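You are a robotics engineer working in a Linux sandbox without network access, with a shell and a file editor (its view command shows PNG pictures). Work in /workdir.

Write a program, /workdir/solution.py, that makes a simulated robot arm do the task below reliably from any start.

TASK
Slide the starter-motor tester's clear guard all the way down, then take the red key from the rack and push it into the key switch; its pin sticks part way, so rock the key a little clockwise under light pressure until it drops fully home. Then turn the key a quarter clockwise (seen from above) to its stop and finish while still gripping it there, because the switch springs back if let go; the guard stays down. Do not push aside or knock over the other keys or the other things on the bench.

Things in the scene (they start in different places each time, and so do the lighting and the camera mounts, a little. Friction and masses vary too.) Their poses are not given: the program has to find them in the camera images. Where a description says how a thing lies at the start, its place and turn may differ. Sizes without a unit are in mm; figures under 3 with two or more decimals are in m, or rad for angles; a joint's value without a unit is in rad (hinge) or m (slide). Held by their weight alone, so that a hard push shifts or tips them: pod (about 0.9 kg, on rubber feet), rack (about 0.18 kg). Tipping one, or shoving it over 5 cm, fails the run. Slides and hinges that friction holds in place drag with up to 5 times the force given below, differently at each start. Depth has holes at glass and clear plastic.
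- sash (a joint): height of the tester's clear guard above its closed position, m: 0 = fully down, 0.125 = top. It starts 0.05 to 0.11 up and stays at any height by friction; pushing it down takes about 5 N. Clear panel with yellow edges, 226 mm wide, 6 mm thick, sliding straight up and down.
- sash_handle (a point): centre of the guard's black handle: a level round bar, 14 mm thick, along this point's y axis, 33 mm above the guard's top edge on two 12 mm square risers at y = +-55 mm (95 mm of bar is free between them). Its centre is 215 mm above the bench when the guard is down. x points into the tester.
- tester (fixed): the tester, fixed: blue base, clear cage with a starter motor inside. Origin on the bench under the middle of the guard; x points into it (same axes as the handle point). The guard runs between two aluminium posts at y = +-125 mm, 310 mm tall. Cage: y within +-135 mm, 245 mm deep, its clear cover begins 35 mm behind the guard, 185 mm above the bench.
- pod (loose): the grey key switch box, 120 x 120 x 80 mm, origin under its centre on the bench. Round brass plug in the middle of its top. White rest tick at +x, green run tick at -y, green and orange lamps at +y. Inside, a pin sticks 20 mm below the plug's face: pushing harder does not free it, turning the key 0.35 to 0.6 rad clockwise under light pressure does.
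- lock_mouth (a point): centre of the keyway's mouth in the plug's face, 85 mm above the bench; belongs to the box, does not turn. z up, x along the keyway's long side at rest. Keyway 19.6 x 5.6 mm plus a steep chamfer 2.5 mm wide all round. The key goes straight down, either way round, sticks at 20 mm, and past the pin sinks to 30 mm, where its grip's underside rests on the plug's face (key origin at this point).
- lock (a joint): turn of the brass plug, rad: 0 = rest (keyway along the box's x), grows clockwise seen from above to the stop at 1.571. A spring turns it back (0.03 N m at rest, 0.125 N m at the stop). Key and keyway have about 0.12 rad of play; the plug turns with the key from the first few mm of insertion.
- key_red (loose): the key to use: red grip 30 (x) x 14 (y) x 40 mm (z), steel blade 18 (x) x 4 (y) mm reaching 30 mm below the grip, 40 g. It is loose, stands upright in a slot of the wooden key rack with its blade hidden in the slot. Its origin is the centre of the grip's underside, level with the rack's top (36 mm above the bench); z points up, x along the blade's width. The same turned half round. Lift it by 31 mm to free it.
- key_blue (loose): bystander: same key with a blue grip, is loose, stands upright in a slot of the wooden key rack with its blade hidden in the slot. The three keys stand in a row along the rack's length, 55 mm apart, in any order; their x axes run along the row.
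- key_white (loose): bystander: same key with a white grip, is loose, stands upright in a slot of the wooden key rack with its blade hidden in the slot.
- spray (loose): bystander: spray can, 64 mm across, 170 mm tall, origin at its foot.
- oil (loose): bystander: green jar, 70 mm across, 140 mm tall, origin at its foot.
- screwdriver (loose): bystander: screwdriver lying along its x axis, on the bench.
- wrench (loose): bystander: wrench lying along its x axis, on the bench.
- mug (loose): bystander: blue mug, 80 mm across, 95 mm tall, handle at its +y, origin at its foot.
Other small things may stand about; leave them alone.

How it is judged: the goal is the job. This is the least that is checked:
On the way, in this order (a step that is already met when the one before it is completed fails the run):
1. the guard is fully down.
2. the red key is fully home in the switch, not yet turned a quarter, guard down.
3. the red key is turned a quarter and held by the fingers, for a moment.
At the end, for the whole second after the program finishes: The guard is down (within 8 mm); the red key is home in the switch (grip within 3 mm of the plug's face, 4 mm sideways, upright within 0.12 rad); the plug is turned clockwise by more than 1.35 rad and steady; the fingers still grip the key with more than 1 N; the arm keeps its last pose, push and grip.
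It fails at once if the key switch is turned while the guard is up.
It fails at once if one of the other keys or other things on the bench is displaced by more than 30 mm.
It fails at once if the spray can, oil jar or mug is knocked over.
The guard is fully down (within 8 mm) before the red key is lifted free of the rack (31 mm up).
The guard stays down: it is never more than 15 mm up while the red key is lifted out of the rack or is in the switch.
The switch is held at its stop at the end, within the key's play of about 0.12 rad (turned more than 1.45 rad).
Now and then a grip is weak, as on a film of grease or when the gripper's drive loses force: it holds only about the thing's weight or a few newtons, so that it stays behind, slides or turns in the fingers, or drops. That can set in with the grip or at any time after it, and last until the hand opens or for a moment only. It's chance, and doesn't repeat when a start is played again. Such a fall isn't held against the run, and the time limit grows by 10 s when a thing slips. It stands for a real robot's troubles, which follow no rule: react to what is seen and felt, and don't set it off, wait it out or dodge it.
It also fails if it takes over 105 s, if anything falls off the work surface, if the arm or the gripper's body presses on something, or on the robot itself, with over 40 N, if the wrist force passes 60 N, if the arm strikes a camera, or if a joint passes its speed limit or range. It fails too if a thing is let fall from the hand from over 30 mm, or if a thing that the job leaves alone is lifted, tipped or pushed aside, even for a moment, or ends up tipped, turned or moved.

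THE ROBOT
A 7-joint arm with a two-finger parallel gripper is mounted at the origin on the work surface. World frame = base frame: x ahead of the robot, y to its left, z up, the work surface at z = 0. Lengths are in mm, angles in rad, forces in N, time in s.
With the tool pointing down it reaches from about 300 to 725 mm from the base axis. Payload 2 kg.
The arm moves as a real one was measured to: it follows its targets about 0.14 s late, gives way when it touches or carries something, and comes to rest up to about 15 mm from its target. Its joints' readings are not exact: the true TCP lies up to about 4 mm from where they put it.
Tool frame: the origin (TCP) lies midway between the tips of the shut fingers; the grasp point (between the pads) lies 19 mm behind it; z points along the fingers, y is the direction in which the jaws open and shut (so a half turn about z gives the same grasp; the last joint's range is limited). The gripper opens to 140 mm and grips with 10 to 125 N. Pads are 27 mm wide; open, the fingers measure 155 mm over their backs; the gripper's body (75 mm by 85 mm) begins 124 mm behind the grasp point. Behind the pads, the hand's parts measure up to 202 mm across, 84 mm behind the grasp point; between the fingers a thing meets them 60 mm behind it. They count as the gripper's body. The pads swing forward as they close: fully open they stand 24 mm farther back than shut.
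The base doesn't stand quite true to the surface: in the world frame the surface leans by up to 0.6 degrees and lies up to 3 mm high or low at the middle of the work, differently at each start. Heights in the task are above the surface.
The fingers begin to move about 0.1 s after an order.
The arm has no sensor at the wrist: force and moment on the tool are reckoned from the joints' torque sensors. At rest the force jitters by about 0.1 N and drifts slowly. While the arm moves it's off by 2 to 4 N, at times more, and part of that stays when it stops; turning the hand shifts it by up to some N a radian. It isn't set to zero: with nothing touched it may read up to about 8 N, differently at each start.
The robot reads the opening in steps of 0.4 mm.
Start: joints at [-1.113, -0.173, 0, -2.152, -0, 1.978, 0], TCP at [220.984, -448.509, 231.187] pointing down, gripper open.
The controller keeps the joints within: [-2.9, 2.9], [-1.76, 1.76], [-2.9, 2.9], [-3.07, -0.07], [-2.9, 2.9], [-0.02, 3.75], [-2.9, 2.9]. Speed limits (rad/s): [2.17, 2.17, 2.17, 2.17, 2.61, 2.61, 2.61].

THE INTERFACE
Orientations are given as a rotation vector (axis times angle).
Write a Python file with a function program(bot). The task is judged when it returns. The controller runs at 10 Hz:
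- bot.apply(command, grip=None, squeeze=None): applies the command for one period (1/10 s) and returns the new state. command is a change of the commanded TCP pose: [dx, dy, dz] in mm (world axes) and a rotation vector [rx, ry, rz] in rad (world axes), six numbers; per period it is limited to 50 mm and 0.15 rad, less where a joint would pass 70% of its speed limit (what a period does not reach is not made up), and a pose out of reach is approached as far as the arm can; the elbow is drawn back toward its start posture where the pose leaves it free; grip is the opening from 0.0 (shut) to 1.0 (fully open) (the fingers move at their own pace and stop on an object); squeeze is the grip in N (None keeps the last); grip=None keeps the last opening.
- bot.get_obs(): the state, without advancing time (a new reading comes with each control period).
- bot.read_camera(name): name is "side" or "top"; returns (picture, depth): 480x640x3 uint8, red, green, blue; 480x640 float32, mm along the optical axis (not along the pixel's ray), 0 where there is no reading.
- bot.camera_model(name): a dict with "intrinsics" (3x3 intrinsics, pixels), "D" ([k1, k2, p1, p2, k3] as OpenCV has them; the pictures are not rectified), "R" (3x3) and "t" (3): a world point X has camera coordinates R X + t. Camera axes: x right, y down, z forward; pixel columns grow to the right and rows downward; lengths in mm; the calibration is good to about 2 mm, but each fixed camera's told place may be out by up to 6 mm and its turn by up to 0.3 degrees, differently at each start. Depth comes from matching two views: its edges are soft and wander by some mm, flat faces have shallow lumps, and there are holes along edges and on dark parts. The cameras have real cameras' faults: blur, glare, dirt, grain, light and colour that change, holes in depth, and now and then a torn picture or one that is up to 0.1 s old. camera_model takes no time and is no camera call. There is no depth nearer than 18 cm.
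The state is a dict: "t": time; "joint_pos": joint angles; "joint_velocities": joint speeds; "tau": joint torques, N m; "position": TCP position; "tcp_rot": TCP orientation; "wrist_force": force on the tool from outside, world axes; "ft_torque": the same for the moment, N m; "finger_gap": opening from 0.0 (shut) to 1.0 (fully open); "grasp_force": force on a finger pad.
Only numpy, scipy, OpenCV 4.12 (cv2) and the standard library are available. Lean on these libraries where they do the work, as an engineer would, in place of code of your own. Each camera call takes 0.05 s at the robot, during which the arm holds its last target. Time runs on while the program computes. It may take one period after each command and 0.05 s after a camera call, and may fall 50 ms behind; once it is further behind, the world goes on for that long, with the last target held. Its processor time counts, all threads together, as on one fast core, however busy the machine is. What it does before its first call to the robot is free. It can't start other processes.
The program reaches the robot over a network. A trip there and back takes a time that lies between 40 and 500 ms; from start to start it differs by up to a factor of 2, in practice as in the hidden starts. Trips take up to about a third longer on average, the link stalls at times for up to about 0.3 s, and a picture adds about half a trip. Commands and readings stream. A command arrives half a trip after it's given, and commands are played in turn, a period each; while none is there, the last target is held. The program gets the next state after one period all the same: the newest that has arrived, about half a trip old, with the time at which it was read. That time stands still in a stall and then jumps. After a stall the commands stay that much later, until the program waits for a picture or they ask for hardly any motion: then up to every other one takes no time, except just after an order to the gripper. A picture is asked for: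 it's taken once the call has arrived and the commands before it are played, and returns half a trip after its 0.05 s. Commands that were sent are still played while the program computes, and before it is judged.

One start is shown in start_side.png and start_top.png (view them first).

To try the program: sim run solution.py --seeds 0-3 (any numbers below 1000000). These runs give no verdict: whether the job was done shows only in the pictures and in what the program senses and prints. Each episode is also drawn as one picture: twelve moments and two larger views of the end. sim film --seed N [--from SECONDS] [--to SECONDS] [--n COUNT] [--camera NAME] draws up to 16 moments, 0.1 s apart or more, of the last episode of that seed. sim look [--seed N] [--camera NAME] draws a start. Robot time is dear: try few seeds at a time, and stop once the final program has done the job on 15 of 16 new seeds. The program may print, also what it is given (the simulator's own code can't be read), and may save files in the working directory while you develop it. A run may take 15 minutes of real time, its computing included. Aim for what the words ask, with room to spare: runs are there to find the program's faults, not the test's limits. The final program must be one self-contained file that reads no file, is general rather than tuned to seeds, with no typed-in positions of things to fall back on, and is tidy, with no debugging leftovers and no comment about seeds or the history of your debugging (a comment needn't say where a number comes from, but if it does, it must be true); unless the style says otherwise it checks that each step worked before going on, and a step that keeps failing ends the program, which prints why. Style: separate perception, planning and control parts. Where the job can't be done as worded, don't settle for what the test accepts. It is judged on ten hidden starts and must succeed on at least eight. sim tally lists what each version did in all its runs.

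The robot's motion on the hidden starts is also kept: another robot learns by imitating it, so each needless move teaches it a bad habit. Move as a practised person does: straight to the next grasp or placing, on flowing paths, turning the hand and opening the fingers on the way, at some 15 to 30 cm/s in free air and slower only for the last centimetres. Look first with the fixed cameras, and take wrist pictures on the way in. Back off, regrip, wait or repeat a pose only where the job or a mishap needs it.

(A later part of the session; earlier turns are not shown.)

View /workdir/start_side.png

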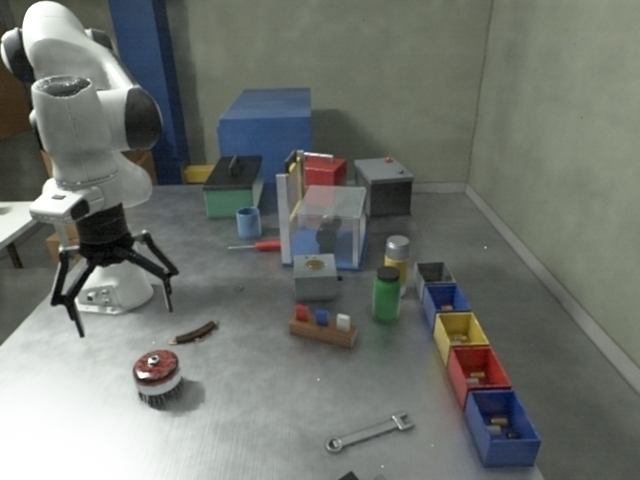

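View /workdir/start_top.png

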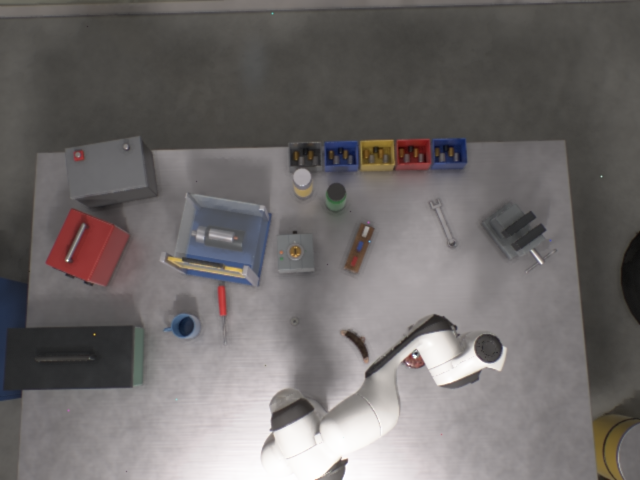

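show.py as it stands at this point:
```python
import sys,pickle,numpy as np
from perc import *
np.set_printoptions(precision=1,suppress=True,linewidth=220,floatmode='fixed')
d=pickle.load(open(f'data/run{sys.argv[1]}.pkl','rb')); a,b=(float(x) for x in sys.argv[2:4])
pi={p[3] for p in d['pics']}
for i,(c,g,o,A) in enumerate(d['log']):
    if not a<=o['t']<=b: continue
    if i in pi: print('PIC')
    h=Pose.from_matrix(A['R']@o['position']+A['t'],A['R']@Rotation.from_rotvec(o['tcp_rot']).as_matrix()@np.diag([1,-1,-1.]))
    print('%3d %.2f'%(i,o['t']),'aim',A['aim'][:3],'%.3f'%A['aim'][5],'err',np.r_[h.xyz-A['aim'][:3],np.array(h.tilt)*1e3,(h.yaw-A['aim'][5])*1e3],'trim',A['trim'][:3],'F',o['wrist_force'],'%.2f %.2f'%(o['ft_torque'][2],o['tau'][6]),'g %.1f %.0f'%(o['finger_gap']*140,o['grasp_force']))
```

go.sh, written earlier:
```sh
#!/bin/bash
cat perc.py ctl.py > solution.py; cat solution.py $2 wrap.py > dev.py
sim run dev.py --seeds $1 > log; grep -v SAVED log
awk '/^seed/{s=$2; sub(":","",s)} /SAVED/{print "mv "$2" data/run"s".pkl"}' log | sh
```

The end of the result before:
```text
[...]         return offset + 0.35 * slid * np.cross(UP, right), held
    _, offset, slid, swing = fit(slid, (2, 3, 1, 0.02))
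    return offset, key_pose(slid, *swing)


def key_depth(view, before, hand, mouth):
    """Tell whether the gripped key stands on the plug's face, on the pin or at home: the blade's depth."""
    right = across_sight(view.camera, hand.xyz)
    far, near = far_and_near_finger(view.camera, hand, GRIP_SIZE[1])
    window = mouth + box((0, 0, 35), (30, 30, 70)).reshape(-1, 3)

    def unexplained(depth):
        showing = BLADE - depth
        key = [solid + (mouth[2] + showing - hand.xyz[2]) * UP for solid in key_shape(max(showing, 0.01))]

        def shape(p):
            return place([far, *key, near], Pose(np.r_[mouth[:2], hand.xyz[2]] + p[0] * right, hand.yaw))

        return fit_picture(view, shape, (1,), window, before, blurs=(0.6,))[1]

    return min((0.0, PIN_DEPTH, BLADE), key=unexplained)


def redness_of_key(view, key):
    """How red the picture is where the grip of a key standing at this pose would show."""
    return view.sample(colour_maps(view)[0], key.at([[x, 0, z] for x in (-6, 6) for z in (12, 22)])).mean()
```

```bash
cd /workdir && cp solution.py v17.py && sim film --seed 110 --from 19 --to 38 --n 16 --camera side; ./go.sh 110; python show.py 110 17.5 40 | cut -c1-200
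```

```text
picture: /workdir/pics/part_0_110.png
seed 110: ran (25.28 s, 1.57 s of it while the program computed)
  peaks (forces smoothed over 0.04 s; joint_speed as a share of its limit): {'wrist_N': 24.21, 'joint_speed': 0.42}
  printed:
    The guard is down: it stopped +6 mm from its nominal height.
    Done: blade 29.8 mm in, hand turned 1.70 rad, grip 62 N.
seed 110 drawn, picture: /workdir/pics/film_54_110.png
1 run
141 17.50 aim [511.3  97.7 154.5] 0.161 err [ 5.8 -1.1 14.9  9.0  0.5 26.4] trim [ 0.5 -1.2  2.3] F [-1.4  6.5 -0.5] 0.35 0.71 g 11.1 60
142 17.56 aim [511.3  97.7 154.5] 0.161 err [ 4.3 -0.4 11.1  9.0 -0.1 25.5] trim [ 0.5 -1.2  2.3] F [-1.6  5.6 -1.3] 0.28 0.64 g 11.1 60
143 17.70 aim [511.3  97.7 154.5] 0.161 err [ 1.8 -1.8  3.7  9.0 -0.7 22.9] trim [ 0.5 -1.2  2.3] F [-2.5  4.2 -0.3] 0.14 0.50 g 11.1 60
144 17.81 aim [511.3  97.7 154.5] 0.161 err [ 0.8 -3.1  0.8  9.2 -0.8 20.6] trim [ 0.5 -1.2  2.3] F [-3.5  5.2 -0.7] 0.10 0.45 g 11.1 60
PIC
145 18.52 aim [513.5  96.6 152.4] 0.167 err [-1.1 -2.5  2.2 10.7 -1.6 14.4] trim [-0.2  1.8  2.1] F [-2.9  4.2 -1.1] 0.06 0.44 g 11.1 60
146 18.61 aim [513.8  97.3 150.2] 0.162 err [-1.5 -3.2  4.4 10.7 -1.6 18.7] trim [-0.2  1.8  2.1] F [-2.5  4.5 -1.2] 0.10 0.49 g 11.1 60
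147 18.71 aim [513.9  97.6 148.0] 0.161 err [-1.6 -3.4  6.6 10.7 -1.7 19.6] trim [-0.2  1.8  2.1] F [-2.6  4.2 -0.9] 0.09 0.54 g 11.1 60
148 18.83 aim [513.9  97.6 145.8] 0.161 err [-1.2 -2.6  8.8 11.1 -3.3 11.4] trim [-0.2  1.7  2.1] F [-2.4  4.7 -1.5] 0.13 0.54 g 11.1 60
149 18.91 aim [513.9  97.6 143.6] 0.161 err [-1.1 -1.5 10.7 11.4 -4.5  6.7] trim [-0.4  1.3  2.1] F [-1.1  4.1 -2.5] 0.21 0.58 g 11.1 60
150 19.02 aim [513.8  97.6 141.4] 0.161 err [-1.2 -0.1 11.4 12.0 -5.5  2.9] trim [-0.5  0.5  2.1] F [-2.8  2.9 -2.4] -0.05 0.34 g 11.1 60
151 19.10 aim [513.8  97.6 139.2] 0.161 err [-1.3  0.5 11.8 12.5 -5.5  1.5] trim [0.0 0.7 2.1] F [-3.4  5.4 -3.8] 0.08 0.49 g 11.1 60
152 19.23 aim [513.8  97.5 137.0] 0.161 err [-1.4  0.5 10.9 13.2 -5.1  0.7] trim [0.6 0.9 2.1] F [-2.8  5.1 -2.1] 0.14 0.47 g 11.1 60
153 19.29 aim [513.8  97.5 134.8] 0.161 err [-1.5  0.2 11.4 13.5 -4.8 -0.1] trim [0.9 1.1 2.1] F [-2.2  5.5  0.5] 0.23 0.53 g 11.1 60
154 19.40 aim [513.8  97.5 132.6] 0.161 err [-1.5 -0.3 11.1 14.1 -4.5 -1.3] trim [1.2 1.4 2.1] F [-1.9  5.1 -0.0] 0.21 0.53 g 11.1 60
155 19.50 aim [513.8  97.4 130.4] 0.161 err [-1.2 -0.3 11.1 14.7 -4.4 -1.7] trim [1.2 1.5 2.1] F [-0.1  4.3 -2.2] 0.34 0.65 g 11.1 60
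156 19.60 aim [513.8  97.4 128.2] 0.161 err [-0.9  0.0 11.5 15.2 -4.2 -1.6] trim [0.9 1.2 2.1] F [-2.6  3.4 -0.3] 0.01 0.36 g 11.1 60
157 19.71 aim [513.8  97.4 126.0] 0.161 err [-0.5  0.4 11.7 15.8 -4.3 -1.3] trim [0.9 1.0 2.1] F [-2.3  4.3 -0.5] 0.12 0.48 g 11.1 60
158 19.83 aim [513.8  97.4 123.8] 0.161 err [-0.1  0.9 11.3 16.4 -4.4 -0.9] trim [1.0 0.8 2.1] F [-3.1  5.1 -0.5] 0.08 0.48 g 11.1 60
159 19.93 aim [513.8  97.4 121.6] 0.161 err [-0.1  1.1 11.5 16.8 -4.2 -0.8] trim [1.0 0.8 2.1] F [-1.6  4.4 -0.8] 0.20 0.54 g 11.1 60
160 19.99 aim [513.8  97.4 118.6] 0.161 err [-0.1  1.1 12.9 17.0 -4.0 -0.9] trim [1.0 0.8 2.1] F [-3.0  5.0 -0.3] 0.12 0.46 g 11.1 60
161 20.11 aim [513.8  97.4 115.6] 0.161 err [-1.0  0.6 13.4 17.0 -2.0 -1.7] trim [1.0 0.8 2.1] F [-1.8  4.3  0.3] 0.19 0.50 g 11.1 60
162 20.23 aim [513.8  97.4 112.6] 0.161 err [-1.0  0.4 13.7 17.4 -2.4 -2.3] trim [1.0 0.8 2.1] F [-1.3  5.6 -1.0] 0.33 0.66 g 11.1 60
163 20.32 aim [513.8  97.4 109.6] 0.161 err [-1.0  0.5 14.6 17.7 -2.5 -2.3] trim [1.0 0.8 2.1] F [-2.0  5.4 -1.0] 0.25 0.59 g 11.1 60
164 20.43 aim [513.8  97.4 106.6] 0.161 err [-1.0  0.7 14.6 18.1 -2.5 -2.2] trim [1.0 0.8 2.1] F [-0.4  4.8 -0.4] 0.37 0.71 g 11.1 60
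165 20.53 aim [513.8  97.4 103.6] 0.161 err [-1.0  0.7 14.4 18.5 -2.5 -2.5] trim [1.0 0.8 2.1] F [-1.9  3.1 -1.8] 0.11 0.41 g 11.1 60
166 20.61 aim [513.8  97.4 103.5] 0.161 err [-1.0  0.7 12.1 18.7 -2.4 -2.6] trim [1.0 0.8 2.1] F [-2.4  3.3 -0.7] 0.04 0.39 g 11.1 60
167 20.69 aim [513.8  97.4 103.5] 0.161 err [-0.8  0.7 10.7 19.0 -2.9 -2.7] trim [1.0 0.8 2.1] F [-3.8  2.5  6.1] 0.19 0.48 g 11.1 61
168 20.81 aim [513.8  97.4 103.5] 0.161 err [-0.8  0.7 10.7 19.0 -2.9 -2.7] trim [1.0 0.8 2.1] F [-4.0  1.9  6.5] 0.10 0.41 g 11.1 61
169 20.92 aim [513.8  97.4 103.5] 0.161 err [-0.8  0.7 10.7 19.0 -2.9 -2.7] trim [1.0 0.8 2.1] F [-4.0  1.8  6.5] 0.10 0.39 g 11.1 61
170 21.02 aim [513.8  97.4 100.0] 0.081 err [-0.8  0.7 14.2 19.0 -2.9 77.3] trim [1.0 0.8 2.1] F [-4.1  1.8  6.4] 0.08 0.40 g 11.1 61
171 21.12 aim [513.8  97.4  96.5] 0.001 err [ -0.8   0.7  17.7  19.0  -2.9 157.3] trim [1.0 0.8 2.1] F [-4.0  1.7  6.4] 0.08 0.38 g 11.1 61
172 21.23 aim [513.8  97.4  96.3] -0.079 err [ -0.8   0.7  18.0  19.0  -2.9 236.9] trim [1.0 0.8 2.1] F [-4.5  2.1  6.4] 0.08 0.59 g 11.1 61
173 21.33 aim [513.8  97.4  96.3] -0.139 err [ -0.7   0.6  17.9  19.0  -2.9 263.7] trim [1.0 0.8 2.1] F [-3.0  2.2  8.1] 0.30 0.74 g 11.1 61
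174 21.43 aim [513.8  97.4  96.2] -0.164 err [ -0.6   0.2  17.8  19.1  -3.3 232.4] trim [1.0 0.8 2.1] F [-5.3  2.2 10.0] 0.12 0.50 g 11.1 61
175 21.52 aim [513.8  97.4  96.0] -0.189 err [ -0.6   0.1  17.9  19.1  -3.4 185.8] trim [1.0 0.8 2.1] F [-4.8  2.3 10.2] 0.17 0.50 g 11.1 61
176 21.62 aim [513.8  97.4  95.9] -0.214 err [ -0.7  -0.0  17.8  19.1  -3.6 147.3] trim [1.0 0.8 2.1] F [-7.1  3.7  9.7] -0.06 0.23 g 11.1 61
177 21.73 aim [513.8  97.4  95.8] -0.239 err [ -0.7  -0.0  17.5  19.2  -4.2 116.8] trim [1.0 0.8 2.1] F [-5.1  1.8  9.5] -0.02 0.31 g 11.1 61
178 21.79 aim [513.8  97.4  95.3] -0.264 err [ -1.0  -0.1  16.8  19.3  -4.6 117.2] trim [1.0 0.8 2.1] F [-3.3  0.7  2.3] -0.19 0.17 g 11.1 60
179 21.93 aim [513.8  97.4  94.1] -0.289 err [-1.0 -0.1 12.1 19.7 -5.6 98.4] trim [1.0 0.8 2.1] F [-2.8  3.3  2.7] -0.08 0.29 g 11.1 60
180 22.02 aim [513.8  97.4  91.1] -0.344 err [ -0.8  -0.1  13.4  19.8  -5.2 131.1] trim [1.0 0.8 2.1] F [-5.0  1.6  9.3] -0.17 0.20 g 11.1 61
181 22.12 aim [513.8  97.4  90.2] -0.429 err [ -0.8  -0.1  14.3  19.8  -5.3 191.3] trim [1.0 0.8 2.1] F [-3.8  1.2  7.4] 0.02 0.37 g 11.1 61
182 22.23 aim [513.8  97.4  90.2] -0.539 err [ -0.8  -0.1  14.3  19.8  -5.3 274.9] trim [1.0 0.8 2.1] F [-4.2  1.7  8.8] 0.01 0.46 g 11.1 61
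183 22.33 aim [513.8  97.4  90.2] -0.649 err [ -0.8  -0.1  14.3  19.8  -5.3 344.9] trim [1.0 0.8 2.1] F [-2.9  0.8  9.0] 0.17 0.62 g 11.1 61
184 22.43 aim [513.8  97.4  90.2] -0.759 err [ -0.8  -0.2  14.3  19.7  -5.3 399.8] trim [1.0 0.8 2.1] F [-5.2  0.9  8.1] -0.09 0.33 g 11.1 61
185 22.52 aim [513.8  97.4  90.2] -0.869 err [ -0.8  -0.2  14.3  19.7  -5.3 433.3] trim [1.0 0.8 2.1] F [-5.6  0.9 10.7] -0.16 0.24 g 11.1 61
186 22.62 aim [513.8  97.4  90.2] -0.979 err [ -0.8  -0.3  14.3  19.7  -5.2 435.4] trim [1.0 0.8 2.1] F [-6.7  1.4  9.7] -0.22 0.14 g 11.1 61
187 22.73 aim [513.8  97.4  90.2] -1.089 err [ -0.8  -0.4  14.3  19.6  -5.2 439.3] trim [1.0 0.8 2.1] F [-6.0  0.1  9.7] -0.10 0.21 g 11.1 61
188 22.80 aim [513.8  97.4  90.2] -1.199 err [ -0.8  -0.5  14.3  19.6  -5.2 468.2] trim [1.0 0.8 2.1] F [-6.4 -1.4 10.2] -0.06 0.26 g 11.5 61
189 22.92 aim [513.8  97.4  90.2] -1.309 err [ -0.9  -0.6  14.2  19.5  -4.9 450.9] trim [1.0 0.8 2.1] F [-7.6 -1.6 10.9] -0.15 0.17 g 11.5 61
190 23.03 aim [513.8  97.4  90.2] -1.419 err [ -1.0  -0.7  14.2  19.4  -4.5 433.0] trim [1.0 0.8 2.1] F [-7.9 -4.9 14.2] 0.05 0.35 g 11.5 61
191 23.12 aim [513.8  97.4  90.2] -1.491 err [ -1.1  -0.8  14.2  19.3  -4.3 413.1] trim [1.0 0.8 2.1] F [-8.2 -4.4 11.9] 0.05 0.35 g 11.5 61
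192 23.20 aim [513.8  97.4  90.2] -1.537 err [ -1.2  -0.8  14.2  19.3  -4.0 368.1] trim [1.0 0.8 2.1] F [-9.0 -3.4 14.8] -0.05 0.27 g 11.5 62
193 23.32 aim [513.8  97.4  90.2] -1.567 err [ -1.3  -0.9  14.2  19.2  -3.7 270.4] trim [1.0 0.8 2.1] F [-9.4 -3.4 13.4] -0.05 0.22 g 11.5 62
194 23.43 aim [513.8  97.4  90.2] -1.580 err [ -1.4  -0.9  14.2  19.1  -3.4 173.0] trim [1.0 0.8 2.1] F [-10.6  -3.6  15.1] -0.08 0.16 g 11.5 62
195 23.52 aim [513.8  97.4  90.2] -1.580 err [ -1.5  -0.9  14.2  19.0  -3.2 114.3] trim [1.0 0.8 2.1] F [-10.2  -3.3  15.6] -0.02 0.24 g 11.5 62
196 23.59 aim [513.8  97.4  90.2] -1.580 err [-1.5 -0.9 14.2 19.0 -3.1 74.5] trim [1.0 0.8 2.1] F [-9.1 -3.3 13.4] 0.08 0.37 g 11.5 62
197 23.68 aim [513.8  97.4  90.2] -1.580 err [-1.6 -0.9 14.2 19.0 -3.0 42.5] trim [1.0 0.8 2.1] F [-10.2  -3.3  14.9] 0.05 0.32 g 11.5 62
```

View /workdir/pics/part_0_110.png

```bash
cd /workdir && python -c "
import cv2;print(cv2.imread('pics/part_0_110.png').shape)"; cat wrap.py; for f in f_*.py; do echo "## $f"; cat $f; done
```

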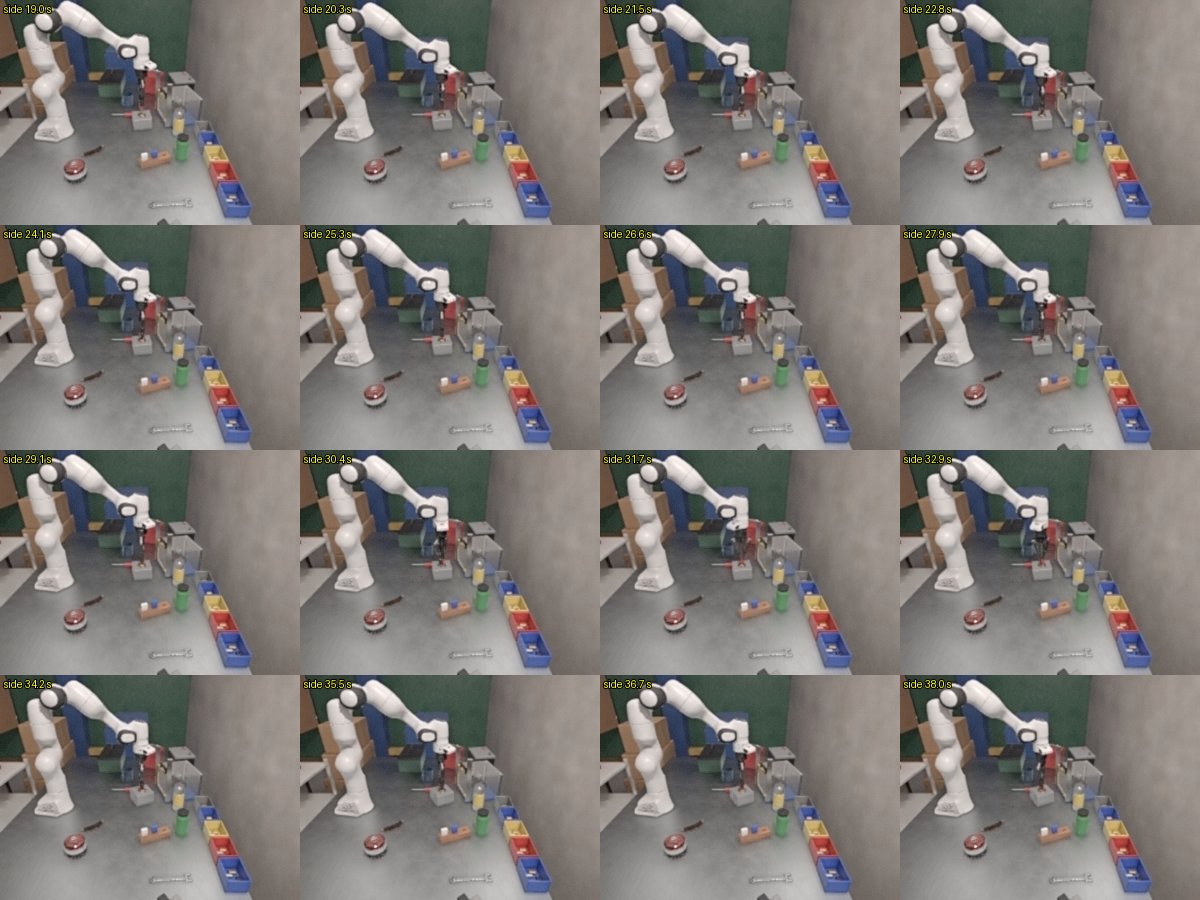

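```text
(900, 1200, 3)


import pickle as _pk
_program = program
class _Rec:
    def __init__(s, bot): s.b=bot; s.log=[]; s.pics=[]; s.job=None
    def get_obs(s): return s.b.get_obs()
    def camera_model(s,n): return s.b.camera_model(n)
    def arm(s):
        a=getattr(s.job,'arm',None)
        return None if a is None else dict(aim=a.aim.copy(),trim=a.trim.copy(),R=a.R,t=a.t.copy())
    def read_camera(s,n):
        f=s.b.read_camera(n); s.pics.append((n,f,s.b.get_obs(),len(s.log),s.arm())); return f
    def apply(s,c,grip=None,squeeze=None):
        if '_fault' in globals(): c,grip,squeeze=_fault(s,c,grip,squeeze)
        o=s.b.apply(c,grip=grip,squeeze=squeeze); s.log.append((np.array(c),grip,o,s.arm())); return o
def program(bot):
    r=_Rec(bot); init=Job.__init__
    def i2(self,*a): r.job=self; init(self,*a)
    Job.__init__=i2
    try: _program(r)
    finally:
        n='data/r_%d.pkl'%abs(bot.camera_model('side')['t'][0]*1000); print('SAVED',n)
        _pk.dump(dict(log=r.log,pics=r.pics,side_m=bot.camera_model('side'),top_m=bot.camera_model('top')),open(n,'wb'))
## f_drop.py

_on={'k':0}
def _fault(s,c,grip,squeeze):
    j=s.job
    if _on['k'] or (j.held is not None and j.depth>-20.5 and np.linalg.norm((j.arm.hand.xyz-j.mouth)[:2])<8): _on['k']+=1
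    if 0<_on['k']<4: return c,16/140,squeeze
    if _on['k']==4: return c,0.,squeeze
    return c,grip,squeeze
## f_grease.py

_on={'v':False}
def _fault(s,c,grip,squeeze):
    if grip is not None: _on['v']=False
    j=s.job
    if not _on.get('n') and j.held is not None and j.depth>2 and np.linalg.norm((j.arm.hand.xyz-j.mouth)[:2])<8: _on['v']=_on['n']=True
    if _on['v']: return c,14.1/140,squeeze
    return c,grip,squeeze
_f=Arm.firm.fget
Arm.firm=property(lambda a: _on['v'] or _f(a))
## f_miss.py

_i=Job.work_switch
def _ws(self): self.mouth=self.mouth+[0,-5.5,0]; _i(self)
Job.work_switch=_ws
## f_turn.py

_on={'v':False}
def _fault(s,c,grip,squeeze):
    if grip is not None: _on['v']=False
    j=s.job
    if not _on.get('n') and j.held is not None and j.depth>25 and j.rest_yaw-j.arm.aim[5]>0.9: _on['v']=_on['n']=True
    if _on['v']: return c,15./140,squeeze
    return c,grip,squeeze
```

```bash
cd /workdir && python -c "
import cv2,numpy as np
im=cv2.imread('pics/part_0_110.png')
T=[cv2.resize(im[r*225+55:r*225+140,c*300+115:c*300+175],None,fx=5,fy=5,interpolation=cv2.INTER_CUBIC) for r in range(4) for c in range(4)]
T=[np.clip(t*1.4,0,255).astype(np.uint8) for t in T]
cv2.imwrite('pics/t.png',np.vstack([np.hstack(T[i:i+4]) for i in (0,4,8,12)]))
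im=cv2.imread('pics/film_53_110.png'); b=cv2.imread('pics/film_54_110.png')
cv2.imwrite('pics/t2.png',np.hstack([cv2.resize(x[800:950,830:940],None,fx=6,fy=6,interpolation=cv2.INTER_CUBIC) for x in (im,b)]))
"
```

View /workdir/pics/t.png

View /workdir/pics/t2.png

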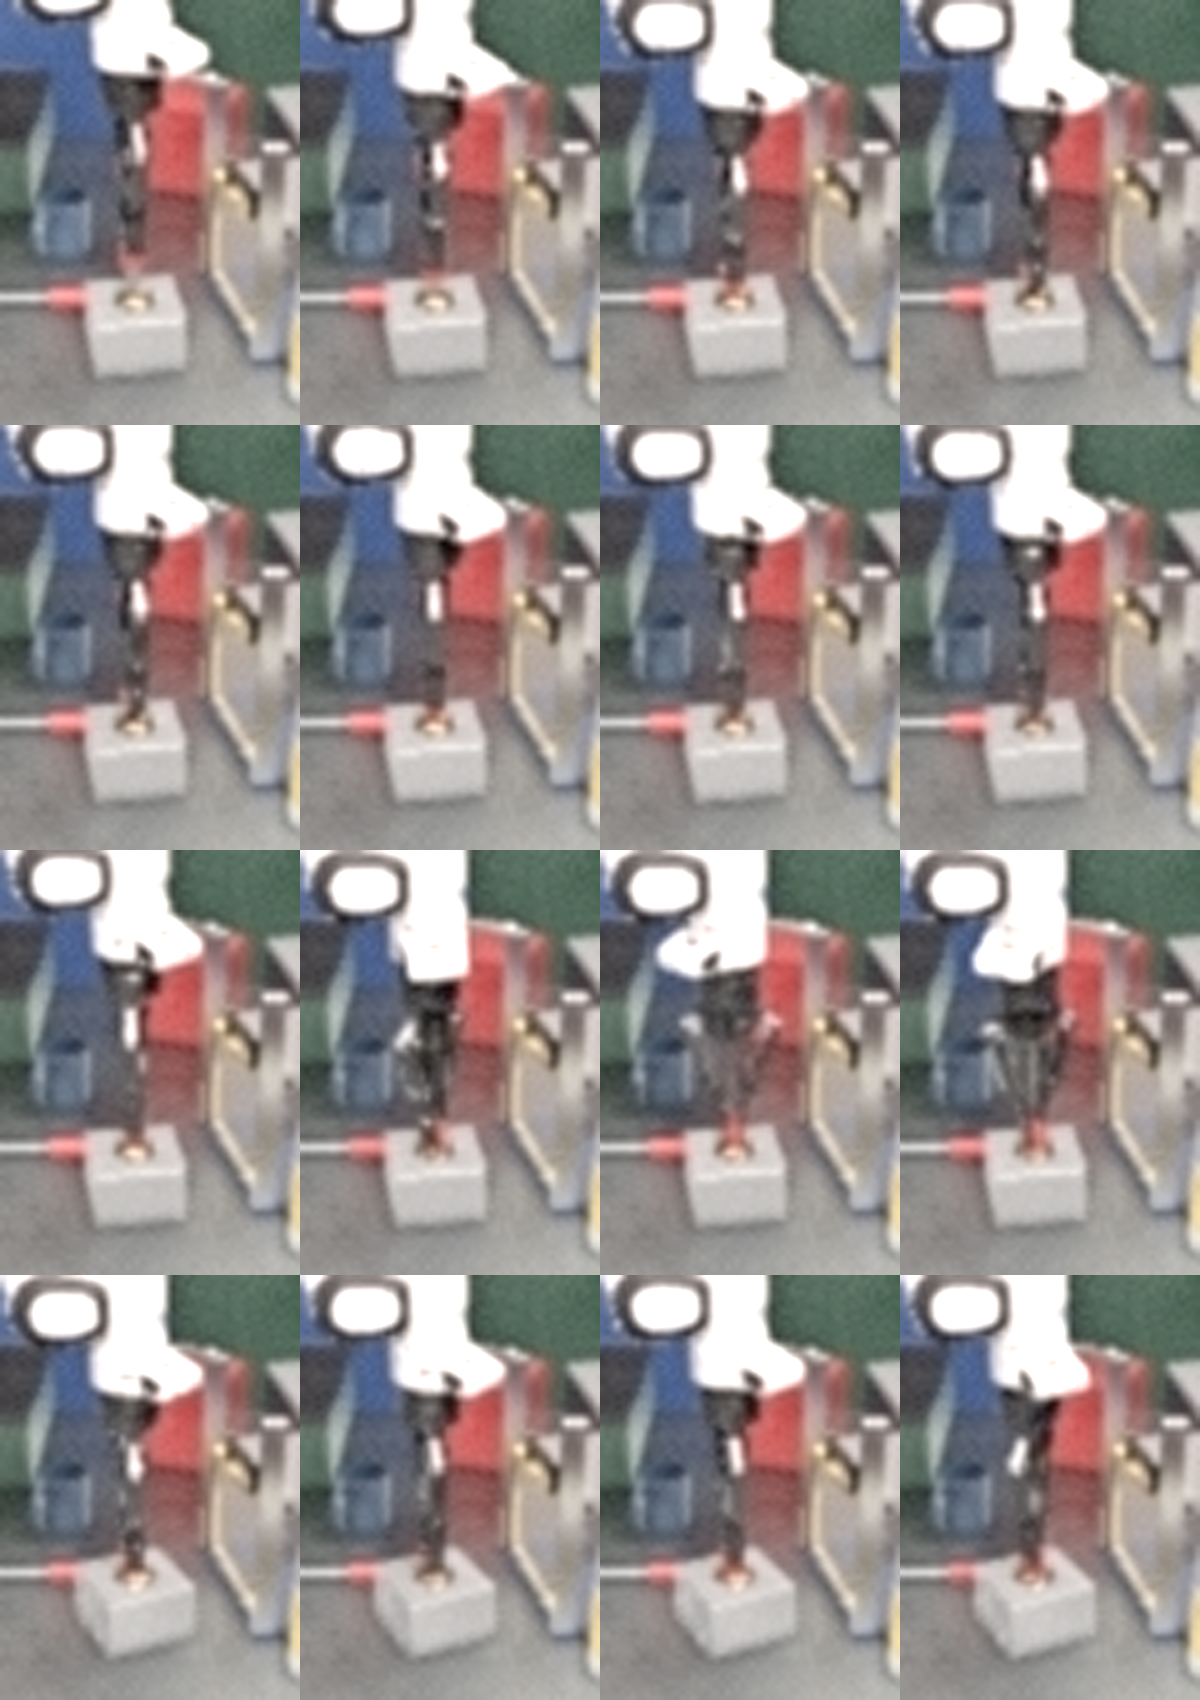

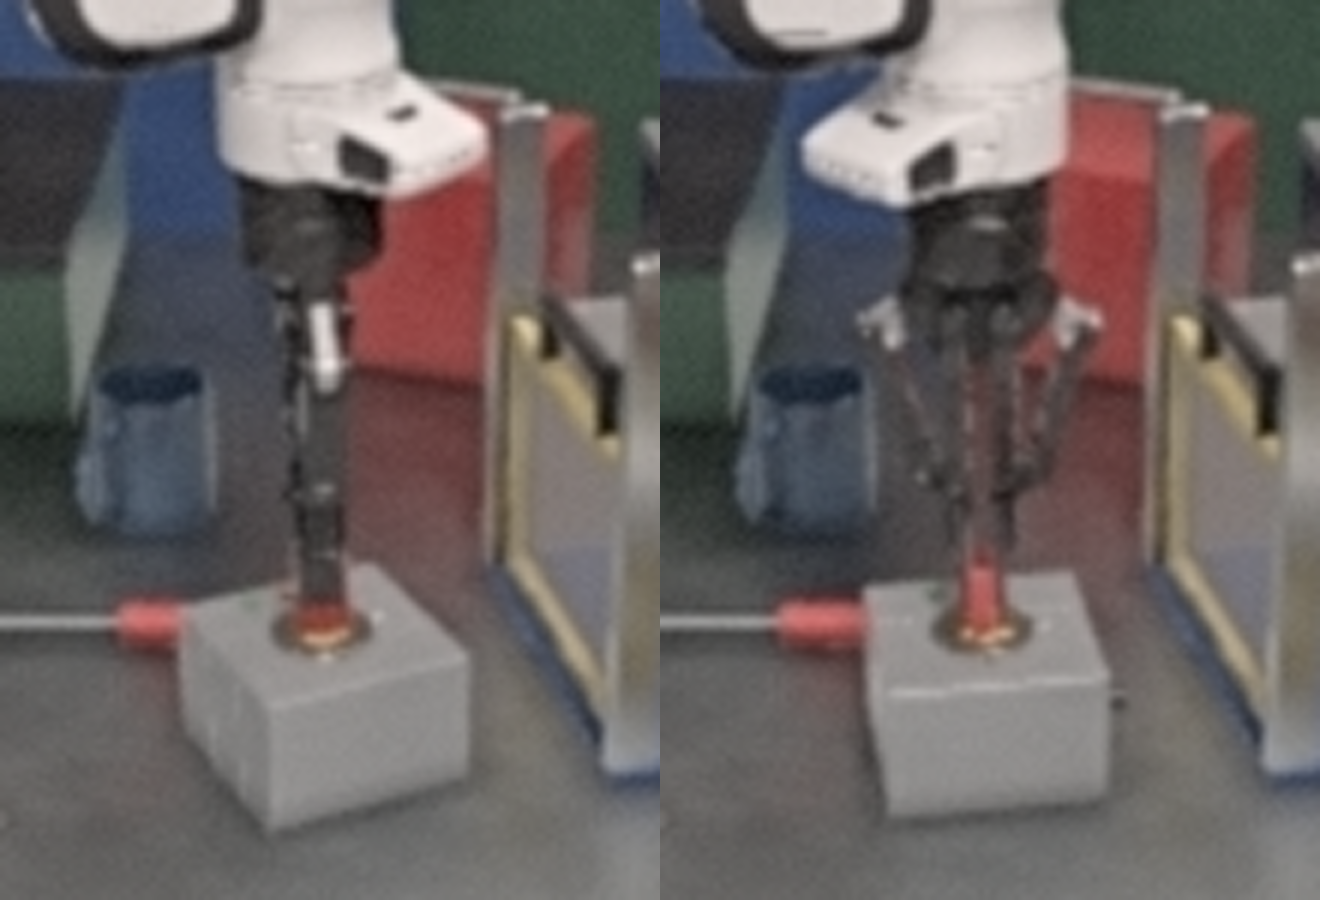

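```bash
cd /workdir && ls -lt data/run*.pkl | head -20; cat > t3.py <<'E'
import pickle,glob,numpy as np
for f in sorted(glob.glob('data/run*.pkl')):
    d=pickle.load(open(f,'rb'))
    L=d['log']
    try: y=np.array([l[3]['aim'][5] for l in L]); z=np.array([l[3]['aim'][2] for l in L])
    except Exception as e: print(f,'old'); continue
    t=np.array([l[2]['t'] for l in L])
    back=(np.diff(y)>0.05)&(z[1:]<125)
    print(f,'T %.1f'%t[-1],'npics',len(d['pics']),'back at',np.round(t[1:][back],1))
E
python t3.py
```

```text
-rw-r--r-- 1 agent agent 13072900 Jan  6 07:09 data/run110.pkl
-rw-r--r-- 1 agent agent 17409686 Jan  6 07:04 data/run7.pkl
-rw-r--r-- 1 agent agent 17410525 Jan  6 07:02 data/run2.pkl
-rw-r--r-- 1 agent agent 23992167 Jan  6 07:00 data/run8.pkl
-rw-r--r-- 1 agent agent 17420545 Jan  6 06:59 data/run11.pkl
-rw-r--r-- 1 agent agent 13084550 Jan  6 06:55 data/run10.pkl
-rw-r--r-- 1 agent agent 13077079 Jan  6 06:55 data/run9.pkl
-rw-r--r-- 1 agent agent 13079572 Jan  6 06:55 data/run6.pkl
-rw-r--r-- 1 agent agent 21820242 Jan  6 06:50 data/run4.pkl
-rw-r--r-- 1 agent agent 17409550 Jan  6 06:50 data/run3.pkl
-rw-r--r-- 1 agent agent 15230817 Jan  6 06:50 data/run5.pkl
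-rw-r--r-- 1 agent agent 15257376 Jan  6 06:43 data/run1.pkl
-rw-r--r-- 1 agent agent 15241577 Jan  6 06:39 data/run0.pkl
data/run0.pkl T 25.8 npics 7 back at []
data/run1.pkl T 26.8 npics 7 back at []
data/run10.pkl T 25.1 npics 6 back at []
data/run11.pkl T 29.7 npics 8 back at [24.  24.2 24.3 24.4 24.4 24.6 24.7 24.8 24.9 25.  25.1 25.2 25.3]
data/run110.pkl T 23.7 npics 6 back at []
data/run2.pkl T 28.1 npics 8 back at []
data/run3.pkl T 27.5 npics 8 back at []
data/run4.pkl T 42.1 npics 10 back at [24.2 24.3 24.4 24.5 24.6 24.7 24.8 24.9 25.  25.1 25.2 25.3 25.4 25.5
 25.6 25.7 35.1 37.9]
data/run5.pkl T 24.3 npics 7 back at []
data/run6.pkl T 24.3 npics 6 back at []
data/run7.pkl T 29.0 npics 8 back at []
data/run8.pkl T 45.7 npics 11 back at []
data/run9.pkl T 23.7 npics 6 back at []
```

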